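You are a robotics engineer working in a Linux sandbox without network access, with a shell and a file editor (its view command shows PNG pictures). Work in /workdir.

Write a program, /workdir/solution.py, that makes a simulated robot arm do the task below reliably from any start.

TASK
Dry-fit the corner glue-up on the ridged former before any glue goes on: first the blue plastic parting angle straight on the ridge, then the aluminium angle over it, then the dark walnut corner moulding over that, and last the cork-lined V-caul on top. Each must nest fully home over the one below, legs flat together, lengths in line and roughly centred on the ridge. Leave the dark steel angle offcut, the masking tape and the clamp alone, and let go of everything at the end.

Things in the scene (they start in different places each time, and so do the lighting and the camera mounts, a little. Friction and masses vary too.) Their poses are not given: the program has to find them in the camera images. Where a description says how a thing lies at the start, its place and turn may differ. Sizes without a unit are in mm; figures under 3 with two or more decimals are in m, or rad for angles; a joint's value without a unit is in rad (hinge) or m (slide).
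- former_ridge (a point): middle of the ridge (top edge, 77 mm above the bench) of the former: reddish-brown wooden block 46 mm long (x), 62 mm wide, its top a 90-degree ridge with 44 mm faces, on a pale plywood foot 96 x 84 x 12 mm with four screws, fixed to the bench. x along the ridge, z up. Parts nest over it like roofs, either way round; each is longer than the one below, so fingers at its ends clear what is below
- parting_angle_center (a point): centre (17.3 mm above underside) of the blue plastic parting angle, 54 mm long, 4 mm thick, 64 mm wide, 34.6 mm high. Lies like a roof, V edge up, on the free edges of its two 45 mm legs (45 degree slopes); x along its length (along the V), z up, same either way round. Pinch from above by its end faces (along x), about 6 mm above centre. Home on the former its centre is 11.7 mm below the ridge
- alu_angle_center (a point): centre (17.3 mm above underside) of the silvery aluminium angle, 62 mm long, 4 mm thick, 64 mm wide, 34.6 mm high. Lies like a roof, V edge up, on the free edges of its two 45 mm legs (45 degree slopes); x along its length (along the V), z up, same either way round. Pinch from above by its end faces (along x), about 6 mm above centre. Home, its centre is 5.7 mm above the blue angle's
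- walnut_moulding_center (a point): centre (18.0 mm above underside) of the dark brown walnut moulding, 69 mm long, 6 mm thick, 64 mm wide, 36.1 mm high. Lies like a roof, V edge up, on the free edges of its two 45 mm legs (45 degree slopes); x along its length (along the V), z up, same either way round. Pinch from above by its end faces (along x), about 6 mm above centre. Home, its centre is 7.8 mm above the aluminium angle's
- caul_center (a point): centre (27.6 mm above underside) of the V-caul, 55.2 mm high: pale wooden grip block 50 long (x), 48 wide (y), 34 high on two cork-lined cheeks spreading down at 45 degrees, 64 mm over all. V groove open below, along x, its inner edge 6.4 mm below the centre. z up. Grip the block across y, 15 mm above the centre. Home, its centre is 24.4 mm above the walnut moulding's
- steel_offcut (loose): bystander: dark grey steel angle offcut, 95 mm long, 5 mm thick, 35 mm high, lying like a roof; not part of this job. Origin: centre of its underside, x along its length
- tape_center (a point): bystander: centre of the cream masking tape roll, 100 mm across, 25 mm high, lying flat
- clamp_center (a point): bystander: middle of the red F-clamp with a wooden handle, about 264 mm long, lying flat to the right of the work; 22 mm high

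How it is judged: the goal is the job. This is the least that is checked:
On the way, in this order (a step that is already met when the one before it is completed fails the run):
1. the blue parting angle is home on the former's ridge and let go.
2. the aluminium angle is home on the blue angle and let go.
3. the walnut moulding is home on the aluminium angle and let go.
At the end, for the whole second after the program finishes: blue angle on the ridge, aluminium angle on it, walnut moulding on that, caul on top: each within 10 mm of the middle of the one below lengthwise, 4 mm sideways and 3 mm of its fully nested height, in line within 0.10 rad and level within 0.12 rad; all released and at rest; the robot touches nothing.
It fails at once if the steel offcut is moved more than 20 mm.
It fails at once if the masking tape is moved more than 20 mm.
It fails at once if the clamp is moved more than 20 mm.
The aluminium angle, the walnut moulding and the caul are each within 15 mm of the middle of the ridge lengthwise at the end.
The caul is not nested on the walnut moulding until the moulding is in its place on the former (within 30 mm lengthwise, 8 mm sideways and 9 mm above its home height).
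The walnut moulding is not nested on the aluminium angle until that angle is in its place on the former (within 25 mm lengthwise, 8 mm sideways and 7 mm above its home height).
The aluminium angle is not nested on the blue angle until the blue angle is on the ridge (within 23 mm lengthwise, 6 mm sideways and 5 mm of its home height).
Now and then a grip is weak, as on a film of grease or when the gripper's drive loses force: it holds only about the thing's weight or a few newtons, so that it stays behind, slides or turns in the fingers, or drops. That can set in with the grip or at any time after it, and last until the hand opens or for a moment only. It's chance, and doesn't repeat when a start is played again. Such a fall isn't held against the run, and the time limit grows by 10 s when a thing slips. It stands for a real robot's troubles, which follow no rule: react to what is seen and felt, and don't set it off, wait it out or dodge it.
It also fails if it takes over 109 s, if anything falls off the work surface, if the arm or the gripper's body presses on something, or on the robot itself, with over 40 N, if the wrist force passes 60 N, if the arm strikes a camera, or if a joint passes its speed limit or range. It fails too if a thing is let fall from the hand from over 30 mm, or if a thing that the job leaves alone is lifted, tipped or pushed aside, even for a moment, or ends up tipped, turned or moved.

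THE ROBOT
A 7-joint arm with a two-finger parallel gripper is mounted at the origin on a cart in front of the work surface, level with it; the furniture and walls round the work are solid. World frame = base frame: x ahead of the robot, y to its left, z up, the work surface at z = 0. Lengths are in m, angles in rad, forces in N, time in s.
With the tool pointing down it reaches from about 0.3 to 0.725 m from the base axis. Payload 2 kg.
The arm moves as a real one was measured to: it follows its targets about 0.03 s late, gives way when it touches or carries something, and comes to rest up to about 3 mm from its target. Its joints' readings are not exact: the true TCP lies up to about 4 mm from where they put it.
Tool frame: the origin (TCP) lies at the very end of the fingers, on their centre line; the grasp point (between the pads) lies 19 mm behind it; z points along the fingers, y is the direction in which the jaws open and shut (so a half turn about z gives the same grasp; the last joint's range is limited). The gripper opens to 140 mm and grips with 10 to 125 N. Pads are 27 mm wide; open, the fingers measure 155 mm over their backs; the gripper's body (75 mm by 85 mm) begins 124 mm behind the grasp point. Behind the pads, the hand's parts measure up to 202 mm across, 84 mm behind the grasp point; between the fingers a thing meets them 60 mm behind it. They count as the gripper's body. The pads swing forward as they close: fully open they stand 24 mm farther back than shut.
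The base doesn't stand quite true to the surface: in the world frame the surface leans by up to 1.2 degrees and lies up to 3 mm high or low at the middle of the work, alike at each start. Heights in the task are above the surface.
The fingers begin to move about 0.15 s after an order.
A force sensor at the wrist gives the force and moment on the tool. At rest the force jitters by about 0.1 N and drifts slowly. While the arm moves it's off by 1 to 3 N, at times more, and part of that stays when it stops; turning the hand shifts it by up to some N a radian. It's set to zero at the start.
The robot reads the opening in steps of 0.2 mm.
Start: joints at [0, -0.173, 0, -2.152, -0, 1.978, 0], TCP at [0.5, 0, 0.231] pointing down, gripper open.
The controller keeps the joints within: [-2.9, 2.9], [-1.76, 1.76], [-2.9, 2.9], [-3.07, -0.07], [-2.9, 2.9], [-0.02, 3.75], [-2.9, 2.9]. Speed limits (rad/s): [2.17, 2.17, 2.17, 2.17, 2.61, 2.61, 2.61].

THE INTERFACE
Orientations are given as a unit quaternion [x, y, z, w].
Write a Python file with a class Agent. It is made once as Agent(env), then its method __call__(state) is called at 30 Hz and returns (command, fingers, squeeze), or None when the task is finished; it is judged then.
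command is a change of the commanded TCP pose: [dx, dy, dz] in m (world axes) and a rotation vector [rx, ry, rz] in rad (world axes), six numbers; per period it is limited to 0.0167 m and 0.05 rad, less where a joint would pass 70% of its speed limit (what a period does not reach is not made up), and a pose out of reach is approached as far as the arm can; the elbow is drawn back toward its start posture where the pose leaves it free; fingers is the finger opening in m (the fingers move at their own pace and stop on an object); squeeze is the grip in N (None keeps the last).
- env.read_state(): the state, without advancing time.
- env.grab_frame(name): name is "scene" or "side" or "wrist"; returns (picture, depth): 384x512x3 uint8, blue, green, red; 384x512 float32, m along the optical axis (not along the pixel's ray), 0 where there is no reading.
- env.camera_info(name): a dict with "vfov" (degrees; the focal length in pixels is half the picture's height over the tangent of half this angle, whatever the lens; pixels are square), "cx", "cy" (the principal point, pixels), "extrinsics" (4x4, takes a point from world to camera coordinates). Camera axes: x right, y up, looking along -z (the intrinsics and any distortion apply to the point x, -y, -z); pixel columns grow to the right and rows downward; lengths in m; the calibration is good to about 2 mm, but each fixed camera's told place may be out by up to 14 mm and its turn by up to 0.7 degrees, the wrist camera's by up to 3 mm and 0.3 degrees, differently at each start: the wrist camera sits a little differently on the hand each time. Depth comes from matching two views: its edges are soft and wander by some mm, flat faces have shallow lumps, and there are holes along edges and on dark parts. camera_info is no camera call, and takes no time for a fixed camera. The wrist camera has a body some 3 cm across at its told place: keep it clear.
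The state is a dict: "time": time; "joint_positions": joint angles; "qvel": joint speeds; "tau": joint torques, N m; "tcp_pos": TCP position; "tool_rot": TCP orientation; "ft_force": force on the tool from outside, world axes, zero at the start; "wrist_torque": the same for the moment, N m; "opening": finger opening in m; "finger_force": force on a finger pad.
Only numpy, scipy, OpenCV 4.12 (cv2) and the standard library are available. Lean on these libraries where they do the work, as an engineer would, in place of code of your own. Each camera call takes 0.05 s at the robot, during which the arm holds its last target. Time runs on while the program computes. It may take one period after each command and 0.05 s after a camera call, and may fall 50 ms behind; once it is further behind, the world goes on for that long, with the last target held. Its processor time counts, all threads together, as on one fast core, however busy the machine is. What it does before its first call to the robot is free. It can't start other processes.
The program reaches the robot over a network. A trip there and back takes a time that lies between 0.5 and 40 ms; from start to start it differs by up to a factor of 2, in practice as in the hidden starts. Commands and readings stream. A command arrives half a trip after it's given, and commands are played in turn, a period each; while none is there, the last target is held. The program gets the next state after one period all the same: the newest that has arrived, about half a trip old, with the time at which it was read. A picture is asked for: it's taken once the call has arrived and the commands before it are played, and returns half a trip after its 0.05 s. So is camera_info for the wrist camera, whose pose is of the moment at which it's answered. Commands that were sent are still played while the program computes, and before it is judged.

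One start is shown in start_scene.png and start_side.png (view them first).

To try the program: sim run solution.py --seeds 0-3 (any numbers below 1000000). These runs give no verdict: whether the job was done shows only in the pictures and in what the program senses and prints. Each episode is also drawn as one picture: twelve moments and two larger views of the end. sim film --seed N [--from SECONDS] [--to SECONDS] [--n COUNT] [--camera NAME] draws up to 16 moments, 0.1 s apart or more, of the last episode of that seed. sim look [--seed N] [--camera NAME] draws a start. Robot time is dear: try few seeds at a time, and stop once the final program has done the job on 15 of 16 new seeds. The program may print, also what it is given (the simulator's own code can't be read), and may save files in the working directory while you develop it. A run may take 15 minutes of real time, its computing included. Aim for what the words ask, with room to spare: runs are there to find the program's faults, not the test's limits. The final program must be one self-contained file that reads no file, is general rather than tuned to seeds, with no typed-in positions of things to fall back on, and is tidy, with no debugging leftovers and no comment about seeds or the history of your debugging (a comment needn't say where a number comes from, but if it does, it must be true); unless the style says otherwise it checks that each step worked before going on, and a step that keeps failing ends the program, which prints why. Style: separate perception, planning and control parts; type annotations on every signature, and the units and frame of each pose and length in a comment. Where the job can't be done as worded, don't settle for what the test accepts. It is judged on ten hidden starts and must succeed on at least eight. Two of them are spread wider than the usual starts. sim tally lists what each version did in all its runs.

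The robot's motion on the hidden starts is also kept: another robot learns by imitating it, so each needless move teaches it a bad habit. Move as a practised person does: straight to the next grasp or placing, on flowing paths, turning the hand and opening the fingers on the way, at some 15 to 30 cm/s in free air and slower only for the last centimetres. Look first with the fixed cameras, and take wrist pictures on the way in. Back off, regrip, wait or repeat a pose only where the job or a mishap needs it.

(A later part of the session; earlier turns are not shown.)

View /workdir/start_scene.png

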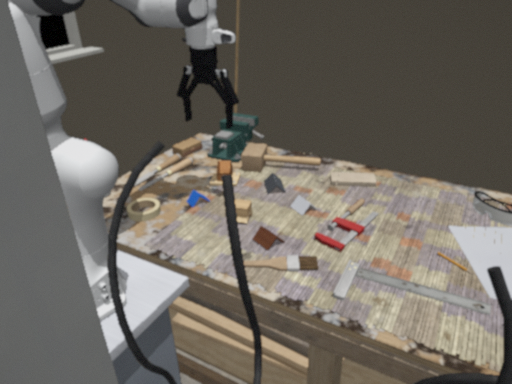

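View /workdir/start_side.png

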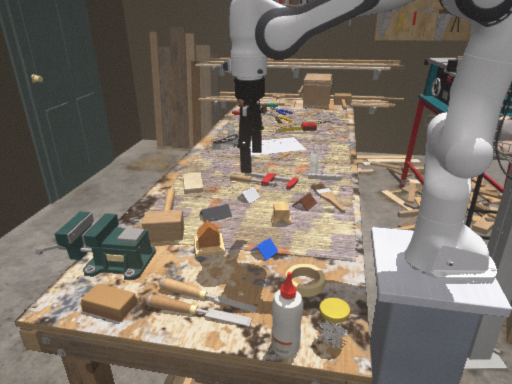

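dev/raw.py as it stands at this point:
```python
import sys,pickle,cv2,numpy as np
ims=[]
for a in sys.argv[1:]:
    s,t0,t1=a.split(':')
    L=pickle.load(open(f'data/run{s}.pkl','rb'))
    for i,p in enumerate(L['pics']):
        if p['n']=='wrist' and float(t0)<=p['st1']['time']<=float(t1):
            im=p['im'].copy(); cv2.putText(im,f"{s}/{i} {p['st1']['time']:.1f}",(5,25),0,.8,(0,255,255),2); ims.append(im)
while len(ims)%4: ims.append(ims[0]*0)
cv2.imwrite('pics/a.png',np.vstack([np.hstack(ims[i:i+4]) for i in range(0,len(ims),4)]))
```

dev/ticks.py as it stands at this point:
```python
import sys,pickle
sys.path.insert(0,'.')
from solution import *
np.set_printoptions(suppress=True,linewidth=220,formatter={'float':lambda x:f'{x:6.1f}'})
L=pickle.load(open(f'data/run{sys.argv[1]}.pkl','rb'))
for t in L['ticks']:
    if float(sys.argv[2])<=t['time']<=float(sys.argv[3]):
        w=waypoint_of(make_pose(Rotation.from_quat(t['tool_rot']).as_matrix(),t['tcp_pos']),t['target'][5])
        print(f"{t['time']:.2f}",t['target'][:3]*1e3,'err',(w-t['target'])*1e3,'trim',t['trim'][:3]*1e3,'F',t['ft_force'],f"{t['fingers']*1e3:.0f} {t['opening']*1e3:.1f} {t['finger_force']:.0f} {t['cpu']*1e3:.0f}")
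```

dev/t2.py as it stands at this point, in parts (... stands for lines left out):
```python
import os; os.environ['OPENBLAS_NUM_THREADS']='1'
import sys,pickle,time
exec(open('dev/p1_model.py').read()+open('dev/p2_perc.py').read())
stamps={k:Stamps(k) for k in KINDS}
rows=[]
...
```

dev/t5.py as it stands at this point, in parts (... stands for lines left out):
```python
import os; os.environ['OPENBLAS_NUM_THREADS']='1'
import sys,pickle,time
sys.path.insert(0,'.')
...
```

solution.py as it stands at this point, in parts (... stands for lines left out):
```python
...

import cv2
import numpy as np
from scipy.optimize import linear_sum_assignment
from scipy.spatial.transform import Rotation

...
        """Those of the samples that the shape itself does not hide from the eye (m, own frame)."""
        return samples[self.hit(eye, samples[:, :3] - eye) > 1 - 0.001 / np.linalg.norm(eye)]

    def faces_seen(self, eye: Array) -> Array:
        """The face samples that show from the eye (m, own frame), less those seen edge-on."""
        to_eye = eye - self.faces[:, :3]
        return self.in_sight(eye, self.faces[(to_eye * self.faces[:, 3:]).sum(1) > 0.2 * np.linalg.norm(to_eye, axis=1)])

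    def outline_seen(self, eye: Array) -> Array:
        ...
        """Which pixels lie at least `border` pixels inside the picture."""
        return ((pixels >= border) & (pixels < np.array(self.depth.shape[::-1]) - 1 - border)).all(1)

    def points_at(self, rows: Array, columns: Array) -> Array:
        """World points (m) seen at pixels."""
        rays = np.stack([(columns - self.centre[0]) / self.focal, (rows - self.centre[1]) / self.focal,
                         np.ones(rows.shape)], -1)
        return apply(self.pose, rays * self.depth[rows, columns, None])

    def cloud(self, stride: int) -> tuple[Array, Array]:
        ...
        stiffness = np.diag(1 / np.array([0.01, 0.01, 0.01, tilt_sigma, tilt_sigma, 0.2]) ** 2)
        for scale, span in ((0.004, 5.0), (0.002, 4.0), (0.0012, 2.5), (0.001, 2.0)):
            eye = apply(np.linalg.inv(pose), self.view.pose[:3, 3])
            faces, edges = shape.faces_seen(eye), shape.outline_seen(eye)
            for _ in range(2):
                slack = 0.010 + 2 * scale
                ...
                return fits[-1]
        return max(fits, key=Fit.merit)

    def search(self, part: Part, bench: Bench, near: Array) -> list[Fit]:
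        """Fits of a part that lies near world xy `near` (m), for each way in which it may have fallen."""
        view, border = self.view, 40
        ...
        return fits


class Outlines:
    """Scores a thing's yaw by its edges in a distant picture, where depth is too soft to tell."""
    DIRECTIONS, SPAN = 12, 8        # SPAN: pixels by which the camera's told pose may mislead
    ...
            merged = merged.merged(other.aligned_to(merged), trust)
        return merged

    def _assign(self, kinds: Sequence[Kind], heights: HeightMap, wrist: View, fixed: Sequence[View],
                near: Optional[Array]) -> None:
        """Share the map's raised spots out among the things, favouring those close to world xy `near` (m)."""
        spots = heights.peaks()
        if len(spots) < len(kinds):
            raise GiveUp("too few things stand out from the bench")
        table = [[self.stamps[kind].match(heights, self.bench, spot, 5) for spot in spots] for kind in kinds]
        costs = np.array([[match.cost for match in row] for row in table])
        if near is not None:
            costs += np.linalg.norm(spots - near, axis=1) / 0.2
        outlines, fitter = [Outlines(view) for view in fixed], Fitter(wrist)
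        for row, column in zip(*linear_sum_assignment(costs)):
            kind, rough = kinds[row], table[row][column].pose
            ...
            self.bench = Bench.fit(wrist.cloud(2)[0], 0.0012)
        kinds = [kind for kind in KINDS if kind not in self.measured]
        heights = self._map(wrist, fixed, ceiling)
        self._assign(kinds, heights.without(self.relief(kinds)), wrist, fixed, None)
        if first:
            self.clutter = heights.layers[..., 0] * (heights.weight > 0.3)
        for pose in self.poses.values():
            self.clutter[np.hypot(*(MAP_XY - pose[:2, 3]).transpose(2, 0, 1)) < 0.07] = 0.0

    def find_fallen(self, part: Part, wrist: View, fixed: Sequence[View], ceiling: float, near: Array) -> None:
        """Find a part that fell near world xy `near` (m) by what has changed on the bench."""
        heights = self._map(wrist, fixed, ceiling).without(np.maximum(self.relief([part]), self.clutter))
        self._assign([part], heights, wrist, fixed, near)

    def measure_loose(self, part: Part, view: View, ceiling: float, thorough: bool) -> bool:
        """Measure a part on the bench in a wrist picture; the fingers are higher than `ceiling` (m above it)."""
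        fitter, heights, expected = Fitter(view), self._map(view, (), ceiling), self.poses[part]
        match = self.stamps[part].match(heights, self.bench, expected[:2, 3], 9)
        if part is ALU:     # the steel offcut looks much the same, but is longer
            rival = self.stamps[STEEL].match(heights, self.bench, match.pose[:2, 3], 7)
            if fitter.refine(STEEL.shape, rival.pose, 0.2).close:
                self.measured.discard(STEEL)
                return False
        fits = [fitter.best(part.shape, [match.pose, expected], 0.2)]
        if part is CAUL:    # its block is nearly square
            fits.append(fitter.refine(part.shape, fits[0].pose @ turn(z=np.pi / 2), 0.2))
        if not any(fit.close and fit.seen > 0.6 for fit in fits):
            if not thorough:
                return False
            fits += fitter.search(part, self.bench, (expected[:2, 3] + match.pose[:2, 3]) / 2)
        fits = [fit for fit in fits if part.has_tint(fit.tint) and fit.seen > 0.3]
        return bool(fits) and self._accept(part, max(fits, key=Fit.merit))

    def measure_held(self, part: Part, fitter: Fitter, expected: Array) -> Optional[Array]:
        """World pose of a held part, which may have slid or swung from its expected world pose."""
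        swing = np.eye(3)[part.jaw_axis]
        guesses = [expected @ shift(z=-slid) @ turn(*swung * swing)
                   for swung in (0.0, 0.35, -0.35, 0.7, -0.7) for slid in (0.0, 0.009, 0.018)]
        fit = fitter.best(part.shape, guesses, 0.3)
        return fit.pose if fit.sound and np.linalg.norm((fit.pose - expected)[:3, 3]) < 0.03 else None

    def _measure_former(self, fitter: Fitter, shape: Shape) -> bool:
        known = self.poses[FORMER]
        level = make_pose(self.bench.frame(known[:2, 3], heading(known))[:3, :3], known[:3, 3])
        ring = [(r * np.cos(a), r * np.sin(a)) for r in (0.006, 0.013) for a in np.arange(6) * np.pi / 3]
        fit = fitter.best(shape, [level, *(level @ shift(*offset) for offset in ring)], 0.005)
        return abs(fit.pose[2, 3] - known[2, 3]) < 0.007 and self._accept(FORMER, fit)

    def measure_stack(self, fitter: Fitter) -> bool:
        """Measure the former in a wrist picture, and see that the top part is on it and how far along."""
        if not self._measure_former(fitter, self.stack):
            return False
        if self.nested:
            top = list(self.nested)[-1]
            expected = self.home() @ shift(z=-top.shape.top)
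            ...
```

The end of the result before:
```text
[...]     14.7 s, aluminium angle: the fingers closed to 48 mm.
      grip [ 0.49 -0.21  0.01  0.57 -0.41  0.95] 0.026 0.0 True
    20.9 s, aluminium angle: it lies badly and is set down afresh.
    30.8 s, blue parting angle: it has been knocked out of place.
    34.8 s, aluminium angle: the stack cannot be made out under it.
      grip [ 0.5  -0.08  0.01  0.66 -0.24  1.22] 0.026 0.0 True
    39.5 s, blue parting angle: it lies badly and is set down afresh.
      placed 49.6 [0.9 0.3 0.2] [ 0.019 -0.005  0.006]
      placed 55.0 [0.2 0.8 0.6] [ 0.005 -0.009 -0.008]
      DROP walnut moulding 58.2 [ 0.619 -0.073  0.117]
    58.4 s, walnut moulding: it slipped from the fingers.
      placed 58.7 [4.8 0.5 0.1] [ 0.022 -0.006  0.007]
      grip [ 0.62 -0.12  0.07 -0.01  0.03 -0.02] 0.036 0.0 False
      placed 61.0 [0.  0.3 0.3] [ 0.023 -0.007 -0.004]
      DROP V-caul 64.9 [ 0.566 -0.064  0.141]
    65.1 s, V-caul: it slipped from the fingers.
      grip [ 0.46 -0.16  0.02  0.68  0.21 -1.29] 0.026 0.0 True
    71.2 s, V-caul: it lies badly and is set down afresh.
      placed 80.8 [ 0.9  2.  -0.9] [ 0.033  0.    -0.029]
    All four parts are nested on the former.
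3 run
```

```bash
cd /workdir; python3 dev/raw.py 102:4:9 102:14:19 103:41:53 105:9:16; python3 dev/ticks.py 103 43.5 48.6 | awk 'NR%4==0' | cut -c1-32,105-
```

View /workdir/pics/a.png

```text
43.60 [ 624.0 -240.3  126.7] err F [   0.3   -0.6    0.2] 74 74.1 0 0
43.73 [ 621.5 -236.4  124.4] err F [   0.1    0.2    0.3] 74 74.1 0 0
43.87 [ 619.0 -232.4  122.6] err F [  -0.7   -0.2    0.2] 74 74.1 0 0
44.00 [ 616.5 -228.5  121.3] err F [  -0.3    0.5   -0.5] 74 74.1 0 0
44.13 [ 614.0 -224.7  120.6] err F [   0.5    0.5   -0.5] 74 74.1 0 0
44.27 [ 612.5 -222.3  120.2] err F [   0.2    0.5    0.0] 74 74.1 0 1
44.40 [ 612.2 -221.7  120.2] err F [   0.2   -0.2    0.1] 74 74.1 0 1
44.53 [ 612.2 -221.7  120.2] err F [  -0.8   -1.1    0.4] 74 74.1 0 1
45.02 [ 612.2 -221.9  120.2] err F [  -0.1    0.4   -0.1] 74 74.1 0 0
45.15 [ 612.3 -223.1  120.2] err F [   1.1   -0.3   -0.3] 74 74.1 0 0
45.28 [ 612.5 -225.3  120.2] err F [  -0.1   -0.6    0.4] 74 74.1 0 0
45.42 [ 612.6 -227.5  120.1] err F [  -0.5   -0.0    1.0] 74 74.1 0 0
45.55 [ 612.7 -228.6  111.0] err F [  -0.4   -0.7    1.6] 74 74.1 0 0
45.68 [ 612.7 -228.8   91.2] err F [   0.2   -1.0    0.7] 74 74.1 0 0
45.82 [ 612.7 -228.8   71.2] err F [   1.1    0.8   -1.0] 74 74.1 0 0
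45.95 [ 612.7 -228.8   51.2] err F [  -0.6   -0.1   -0.3] 74 74.1 0 0
46.08 [ 612.7 -228.8   34.2] err F [  -0.3    0.6   -1.6] 34 74.1 0 0
46.22 [ 612.7 -228.8   31.2] err F [  -0.3   -0.3   -0.7] 34 74.1 0 0
46.35 [ 612.7 -228.8   31.2] err F [  -0.1    0.2    0.0] 34 49.7 0 0
46.48 [ 612.7 -228.8   32.6] err F [   0.2    0.2   -1.0] 34 46.7 41 1
46.62 [ 612.7 -228.8   46.7] err F [  -0.6   -0.3   -4.3] 34 46.7 40 1
46.75 [ 612.7 -228.8   78.0] err F [   0.9   -0.6   -3.2] 34 46.7 41 0
46.88 [ 612.9 -229.0  114.5] err F [   0.5    0.1   -0.4] 34 46.7 41 0
47.02 [ 616.0 -233.0  139.9] err F [  -0.8    1.3    0.4] 34 46.7 41 0
47.15 [ 624.8 -244.3  147.7] err F [  -2.1    1.1   -0.5] 34 46.7 41 0
47.28 [ 636.4 -259.1  147.9] err F [  -0.4    0.7   -1.2] 34 46.7 40 0
47.42 [ 647.6 -273.4  147.9] err F [   0.2   -1.0   -1.9] 34 46.7 40 0
47.55 [ 654.6 -282.3  147.9] err F [   0.3   -0.1   -2.1] 34 46.7 40 0
47.68 [ 656.3 -284.4  147.9] err F [   1.1    0.1   -2.1] 34 46.7 40 1
47.82 [ 656.3 -284.4  147.9] err F [  -0.1   -1.2   -1.1] 34 46.7 40 0
48.17 [ 656.3 -284.9  147.2] err F [   0.9    1.4   -0.7] 34 46.7 40 0
48.31 [ 656.4 -286.5  134.0] err F [   0.8   -0.7    0.3] 34 46.7 40 0
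48.44 [ 656.4 -287.1  115.2] err F [  -2.8    0.5   -1.9] 34 46.7 41 0
```

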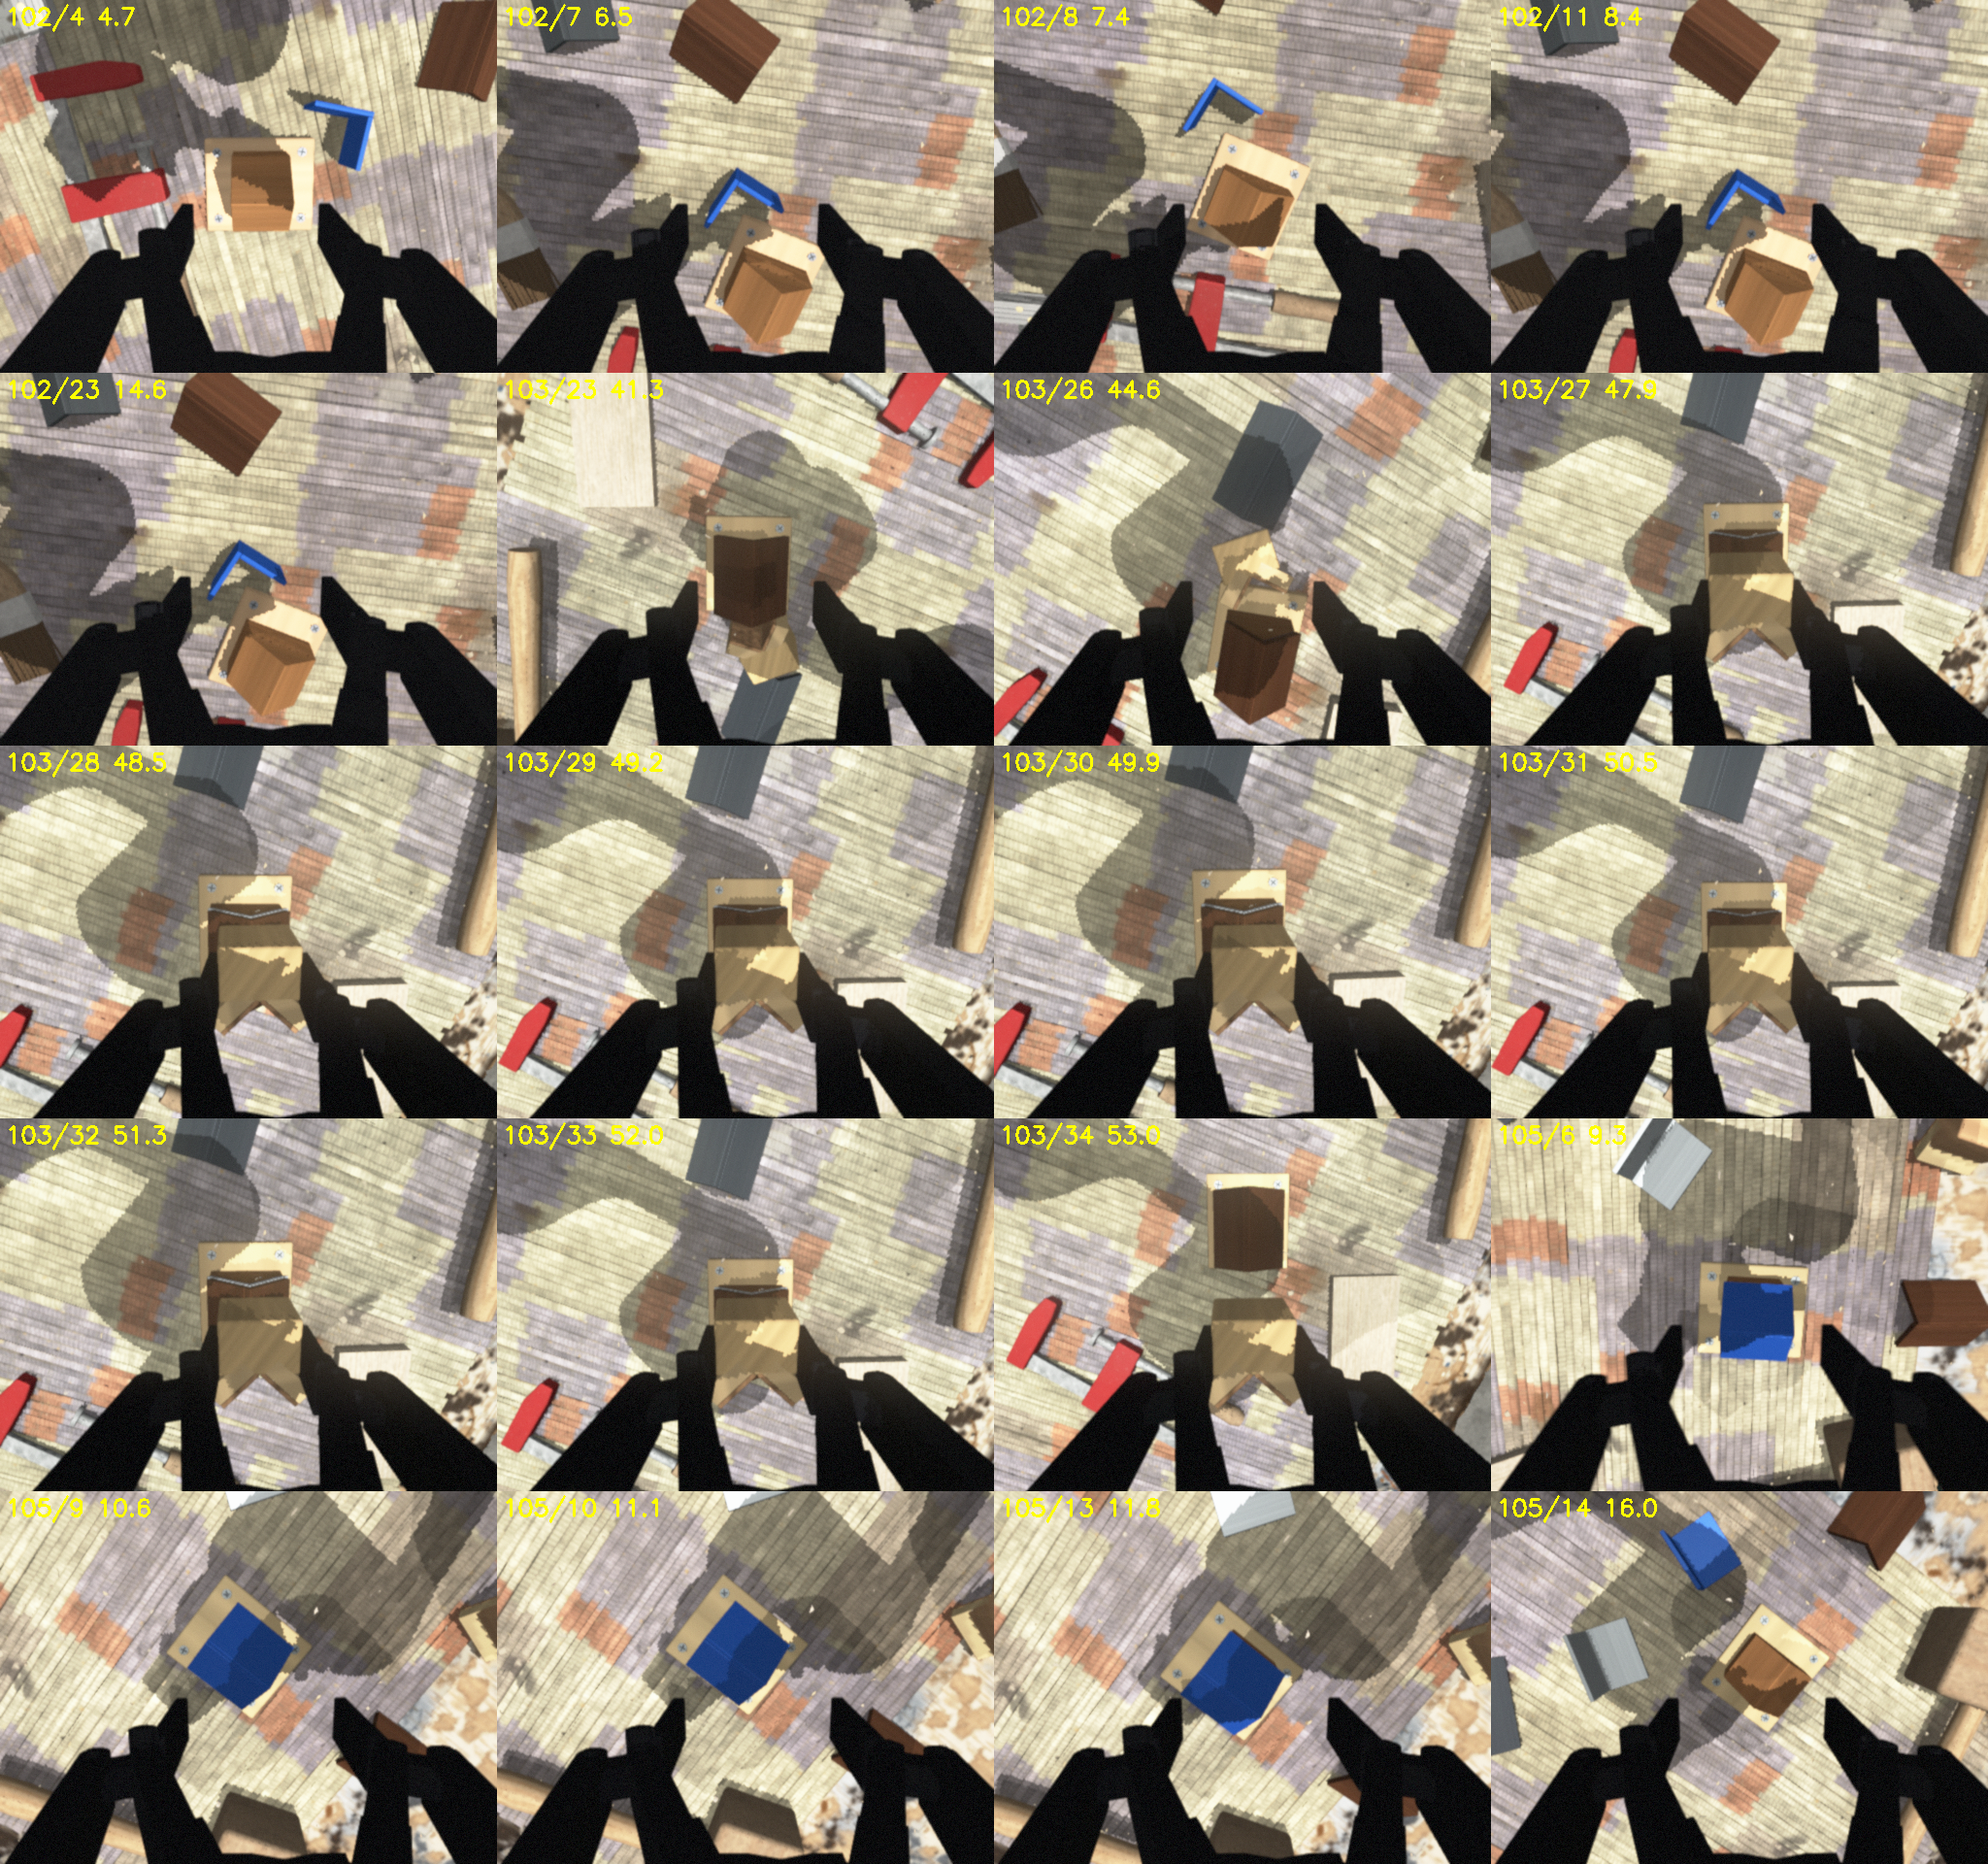

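```bash
cd /workdir; mkdir -p data/keep; for s in 102 103 105 12; do cp data/run$s.pkl data/keep/; done; python3 - <<'E'
p=open('dev/p2_perc.py').read()
a=p.index('    def search(self'); b=p.index('class Outlines:')
p=p[:a].rstrip()+'''


class Blob:
    """The pixels of a wrist picture that may be a fallen part, and the search for how it lies."""
    BORDER = 40     # pixels

    def __init__(self, part: Part, fitter: Fitter, bench: Bench, known: Array, near: Array, ceiling: float) -> None:
        """`known` is the height (m per map cell) of the other things; the part lies near world xy `near` (m)."""
        self.part, self.fitter, self.bench, self.view = part, fitter, bench, fitter.view
        points = self.view.points_at(*np.indices(self.view.depth.shape))
        self.heights = bench.height(points)
        below = look_up(known, points[..., :2])
        self.hidden = (self.heights > ceiling) & (self.view.depth > 0)
        self.tinted = part.has_tint(tints_of(fitter.tones)) & ((below < LOW_RELIEF) | (self.heights > below + 0.004))
        raised = self.tinted & (self.heights > LOW_RELIEF + 0.002) & (self.heights < ceiling)
        self.raised = raised & (np.linalg.norm(points[..., :2] - near, axis=-1) < 0.075)
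        self.centre = np.median(points[self.raised], axis=0)[:2] if self.raised.any() else near

    def _guesses(self, attitude: Array) -> list[Array]:
        """World poses, with the part rotated by `attitude` and lying on the bench, that match the most pixels."""
        view, shape = self.view, self.part.shape
        heights = np.pad(np.where(self.tinted, self.heights, 1.0), self.BORDER, constant_values=1.0)
        slides = 3 * (np.indices((23, 23)).reshape(2, -1).T - 11)       # pixels
        extent = apply(attitude, shape.edges[:, :3])
        rest = shift(*-(extent.min(0) + extent.max(0))[:2] / 2, -extent[:, 2].min()) @ attitude
        ranked = []
        for yaw in np.arange(0.0, 2 * np.pi, np.pi / 12):
            pose = self.bench.frame(self.centre, yaw) @ rest
            eye = apply(np.linalg.inv(pose), view.pose[:3, 3])
            faces = shape.faces_seen(eye, 0.02)[::2]
            faces = faces[view.contains(view.project(apply(pose, faces[:, :3]))[0], 0)]
            points, squareness = apply(pose, faces[:, :3]), faces[:, 3:] @ eye / np.linalg.norm(eye)
            pixels = np.rint(view.project(points)[0]).astype(int) + slides[:, None] + self.BORDER
            gaps = np.minimum(np.abs(heights[pixels[..., 1], pixels[..., 0]] - self.bench.height(points)), 0.1)
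            scores = np.exp(-(gaps * np.maximum(squareness, 0.1) / 0.004) ** 2) @ squareness
            move = view.pose[:2, :2] @ slides[scores.argmax()] * np.linalg.norm(eye) / view.focal
            ranked.append((scores.max(), shift(*move) @ pose))
        return [pose for _, pose in sorted(ranked, key=lambda pair: -pair[0])[:5]]

    def agreement(self, fit: Fit) -> float:
        """How well a fit and the blob cover one another, and the picture bears the fit out; 1 at best."""
        view, to_own = self.view, np.linalg.inv(fit.pose) @ self.view.pose
        corners = apply(fit.pose, self.part.shape.edges[:, :3])
        if not -0.009 < self.bench.height(corners).min() < 0.025:
            return 0.0
        pixels = view.project(corners)[0]
        low = np.clip(pixels.min(0).astype(int) - 4, 0, np.array(view.depth.shape[::-1]) - 2)
        high = np.clip(pixels.max(0).astype(int) + 5, low + 1, view.depth.shape[::-1])
        area = np.s_[low[1]:high[1], low[0]:high[0]]
        rays = view.rays_at(*np.mgrid[area])
        inside = np.isfinite(self.part.shape.hit(to_own[:3, 3], rays.reshape(-1, 3) @ to_own[:3, :3].T)).reshape(rays.shape[:2])
        purity = (inside & self.tinted[area]).sum() / max((inside & ~self.hidden[area]).sum(), 1)
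        cover = (ndimage.binary_dilation(inside) & self.raised[area]).sum() / max(self.raised.sum(), 1)
        flat_on = min(inside.sum() / 3000, 1.0)     # depth says little of a part that is seen edge-on
        self.dbg=(purity,cover,flat_on)
        return float(purity * cover * fit.edges * (1 - flat_on * (1 - fit.faces)))

    def search(self) -> list[Fit]:
        """Fits for each way in which the part may have fallen."""
        fits = []
        for attitude in (np.eye(4), *self.part.tumbles):
            for guess in self._guesses(attitude):
                fits.append(self.fitter.refine(self.part.shape, guess, 0.02))
                fits.append(self.fitter.refine(self.part.shape, fits[-1].pose, 0.2))
        return fits


'''+p[b:]
p=p.replace('''    def points_at(self, rows: Array, columns: Array) -> Array:
        """World points (m) seen at pixels."""
        rays = np.stack([(columns - self.centre[0]) / self.focal, (rows - self.centre[1]) / self.focal,
                         np.ones(rows.shape)], -1)
        return apply(self.pose, rays * self.depth[rows, columns, None])''','''    def rays_at(self, rows: Array, columns: Array) -> Array:
        """Rays through pixels, in the camera's frame, of unit depth."""
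        return np.stack([(columns - self.centre[0]) / self.focal, (rows - self.centre[1]) / self.focal, np.ones(rows.shape)], -1)

    def points_at(self, rows: Array, columns: Array) -> Array:
        """World points (m) seen at pixels."""
        return apply(self.pose, self.rays_at(rows, columns) * self.depth[rows, columns, None])''')
p=p.replace("shape.faces_seen(eye), shape","shape.faces_seen(eye, 0.2), shape")
a=p.index('    def find_fallen'); b=p.index('    def measure_held')
p=p[:a]+'''    def find_fallen(self, part: Part, wrist: View, fixed: Sequence[View], ceiling: float, near: Array) -> None:
        """Find a part that fell near world xy `near` (m), as a new rise of its colour on the bench."""
        heights = self._map(wrist, fixed, ceiling)
        known = cv2.dilate(np.maximum(self.relief([part]), self.clutter), np.ones((5, 5), np.uint8))
        new = (heights.layers[..., 0] > LOW_RELIEF + 0.003) & (known < LOW_RELIEF) & part.has_tint(heights.layers[..., 1:3])
        score = cv2.GaussianBlur(heights.weight * new, (0, 0), 5) * np.exp(-np.linalg.norm(MAP_XY - near, axis=-1) / 0.15)
        score[(np.linalg.norm(MAP_XY, axis=-1) > REACH[1]) | (MAP_XY[..., 0] < REACH[0])] = 0.0
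        if score.max() == 0:
            raise Mishap("it is nowhere to be seen")
        match = self.stamps[part].match(heights.without(known), self.bench, MAP_XY.reshape(-1, 2)[score.argmax()], 4)
        self.poses[part] = match.pose

    def measure_loose(self, part: Part, view: View, ceiling: float, suspect: bool) -> bool:
        """Measure a part on the bench in a wrist picture; the fingers are higher than `ceiling` (m above it).

        It is sought in every attitude if it does not plainly stand upright, or is `suspect` of having fallen.
        """
        fitter, heights, expected = Fitter(view), self._map(view, (), ceiling), self.poses[part]
        match = self.stamps[part].match(heights, self.bench, expected[:2, 3], 9)
        if part is ALU:     # the steel offcut looks much the same, but is longer
            rival = self.stamps[STEEL].match(heights, self.bench, match.pose[:2, 3], 7)
            if fitter.refine(STEEL.shape, rival.pose, 0.2).close:
                self.measured.discard(STEEL)
                return False
        fits = [fitter.best(part.shape, [match.pose, expected], 0.2)]
        if part is CAUL:    # its block is nearly square
            fits.append(fitter.refine(part.shape, fits[0].pose @ turn(z=np.pi / 2), 0.2))
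        fit = max(fits, key=Fit.merit)
        if not (fit.close and fit.seen > 0.6 and part.has_tint(fit.tint)) or suspect:
            known = cv2.dilate(self.relief([part]), np.ones((3, 3), np.uint8))
            blob = Blob(part, fitter, self.bench, known, expected[:2, 3], ceiling)
            self.dbg=blob,fits
            if blob.raised.sum() < 100:
                return False
            if blob.agreement(fit) < 0.88:
                fits+=blob.search()
                fit = max(fits, key=blob.agreement)
            if blob.agreement(fit) < 0.45:
                return False
        self.poses[part] = fit.pose
        self.measured.add(part)
        return True

'''+p[b:]
p=p.replace('''    def _assign(self, kinds: Sequence[Kind], heights: HeightMap, wrist: View, fixed: Sequence[View],
                near: Optional[Array]) -> None:
        """Share the map's raised spots out among the things, favouring those close to world xy `near` (m)."""''','''    def _assign(self, kinds: Sequence[Kind], heights: HeightMap, wrist: View, fixed: Sequence[View]) -> None:
        """Share the map's raised spots out among the things."""''').replace('''        if near is not None:
            costs += np.linalg.norm(spots - near, axis=1) / 0.2
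''','').replace("wrist, fixed, None)","wrist, fixed)")
open('dev/p2_perc.py','w').write(p)
m=open('dev/p1_model.py').read()
m=m.replace("faces_seen(self, eye: Array)","faces_seen(self, eye: Array, squareness: float)").replace("less those seen edge-on.","at an angle whose cosine exceeds `squareness`.").replace("> 0.2 * np.linalg.norm(to_eye, axis=1)])","> squareness * np.linalg.norm(to_eye, axis=1)])").replace("from scipy.optimize","from scipy import ndimage\nfrom scipy.optimize")
open('dev/p1_model.py','w').write(m)
E
cat dev/p1_model.py dev/p2_perc.py dev/p3_plan.py dev/p4_ctl.py > solution.py
cat > dev/t7.py <<'E'
import os; os.environ['OPENBLAS_NUM_THREADS']='1'
import sys,pickle,time
sys.path.insert(0,'.')
from solution import *
np.set_printoptions(suppress=True,linewidth=200,precision=3)
ims=[]
for s,part,nst,tl,ts in ((102,BLUE,0,4.7,(4.7,6.5,7.4,8.4,14.6)),(103,WALNUT,2,21.5,(23.5,31)),(103,CAUL,3,41.3,(41.3,44.6)),(105,ALU,1,9.3,(9.3,10.6,11.8)),(105,CAUL,3,65.4,(67,)),(12,CAUL,3,None,(32.5,))):
    L=pickle.load(open(f'data/keep/run{s}.pkl','rb')); P=[p for p in L['pics']]
    V=lambda i:View(P[i]['im'],P[i]['dp'],P[i]['info'])
    at=lambda t:min((i for i in range(len(P)) if P[i]['n']=='wrist'),key=lambda i:abs(P[i]['st1']['time']-t))
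    sc=Scene(); sc.survey(V(0),[V(1),V(2)],.11)
    sc.poses[FORMER]=[f for f in L['fits'] if f[1] in('former','stack') and f[5]>.9 and f[6]>.8 and f[0]>2][0][3]
    for k in STACK_ORDER[:nst]: sc.poses[k]=sc.home(); sc.add_to_stack(k)
    if tl:
        i=at(tl)
        if P[i+2]['dp'] is None: continue
        sc.find_fallen(part,V(i),[V(i+1),V(i+2)],.1,P[i]['st1']['tcp_pos'][:2]); print(s,part.name,'found',sc.poses[part][:2,3])
    p0=sc.poses[part]
    for t in ts:
        i=at(t); v=V(i); sc.poses[part]=p0
        if not tl or t==31: sc.poses[part]=sc.bench.frame(P[i]['st1']['tcp_pos'][:2],0)
        t0=time.time(); ok=sc.measure_loose(part,v,min(P[i]['st1']['tcp_pos'][2]-.008,.11),True); t0=time.time()-t0
        b,fits=sc.dbg; print(' ',i,ok,round(t0,2),sc.poses[part][:3,3],b.raised.sum())
        seen=[]
        for f in sorted(fits,key=b.agreement,reverse=True):
            if len(seen)<3 and all(np.abs(f.pose[:3,2]-g).max()>.4 for g in seen):
                seen.append(f.pose[:3,2]); print('      %.2f'%b.agreement(f),np.array(b.dbg),'lean %.2f'%lean_of(f.pose),'x_z %.2f'%f.pose[2,0],np.array([f.seen,f.faces,f.edges]))
        im=cv2.resize(v.colour,None,fx=3,fy=3,interpolation=cv2.INTER_CUBIC); g=sc.poses[part]; e=part.shape.in_sight(apply(np.linalg.inv(g),v.pose[:3,3]),part.shape.edges)
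        Q=v.project(apply(g,e[:,:3]))[0]
        for q in Q: cv2.circle(im,tuple(np.rint(q*3+1).astype(int).tolist()),1,(0,255,0) if ok else (0,0,255),-1)
        im=cv2.getRectSubPix(im,(390,390),tuple(np.clip(Q.mean(0)*3,0,1100))); cv2.putText(im,f'{s}/{i}',(5,25),0,.8,(0,255,255),2); ims.append(im)
while len(ims)%5: ims.append(ims[0]*0)
cv2.imwrite('pics/a.png',np.vstack([np.hstack(ims[i:i+5]) for i in range(0,len(ims),5)]))
E
python3 dev/t7.py
```

View /workdir/pics/a.png

```text
Traceback (most recent call last):
  File "/workdir/dev/t7.py", line 12, in <module>
    sc.poses[FORMER]=[f for f in L['fits'] if f[1] in('former','stack') and f[5]>.9 and f[6]>.8 and f[0]>2][0][3]
                     ~~~~~~~~~~~~~~~~~~~~~~~~~~~~~~~~~~~~~~~~~~~~~~~~~~~~~~~~~~~~~~~~~~~~~~~~~~~~~~~~~~~~~~^^^
IndexError: list index out of range
```

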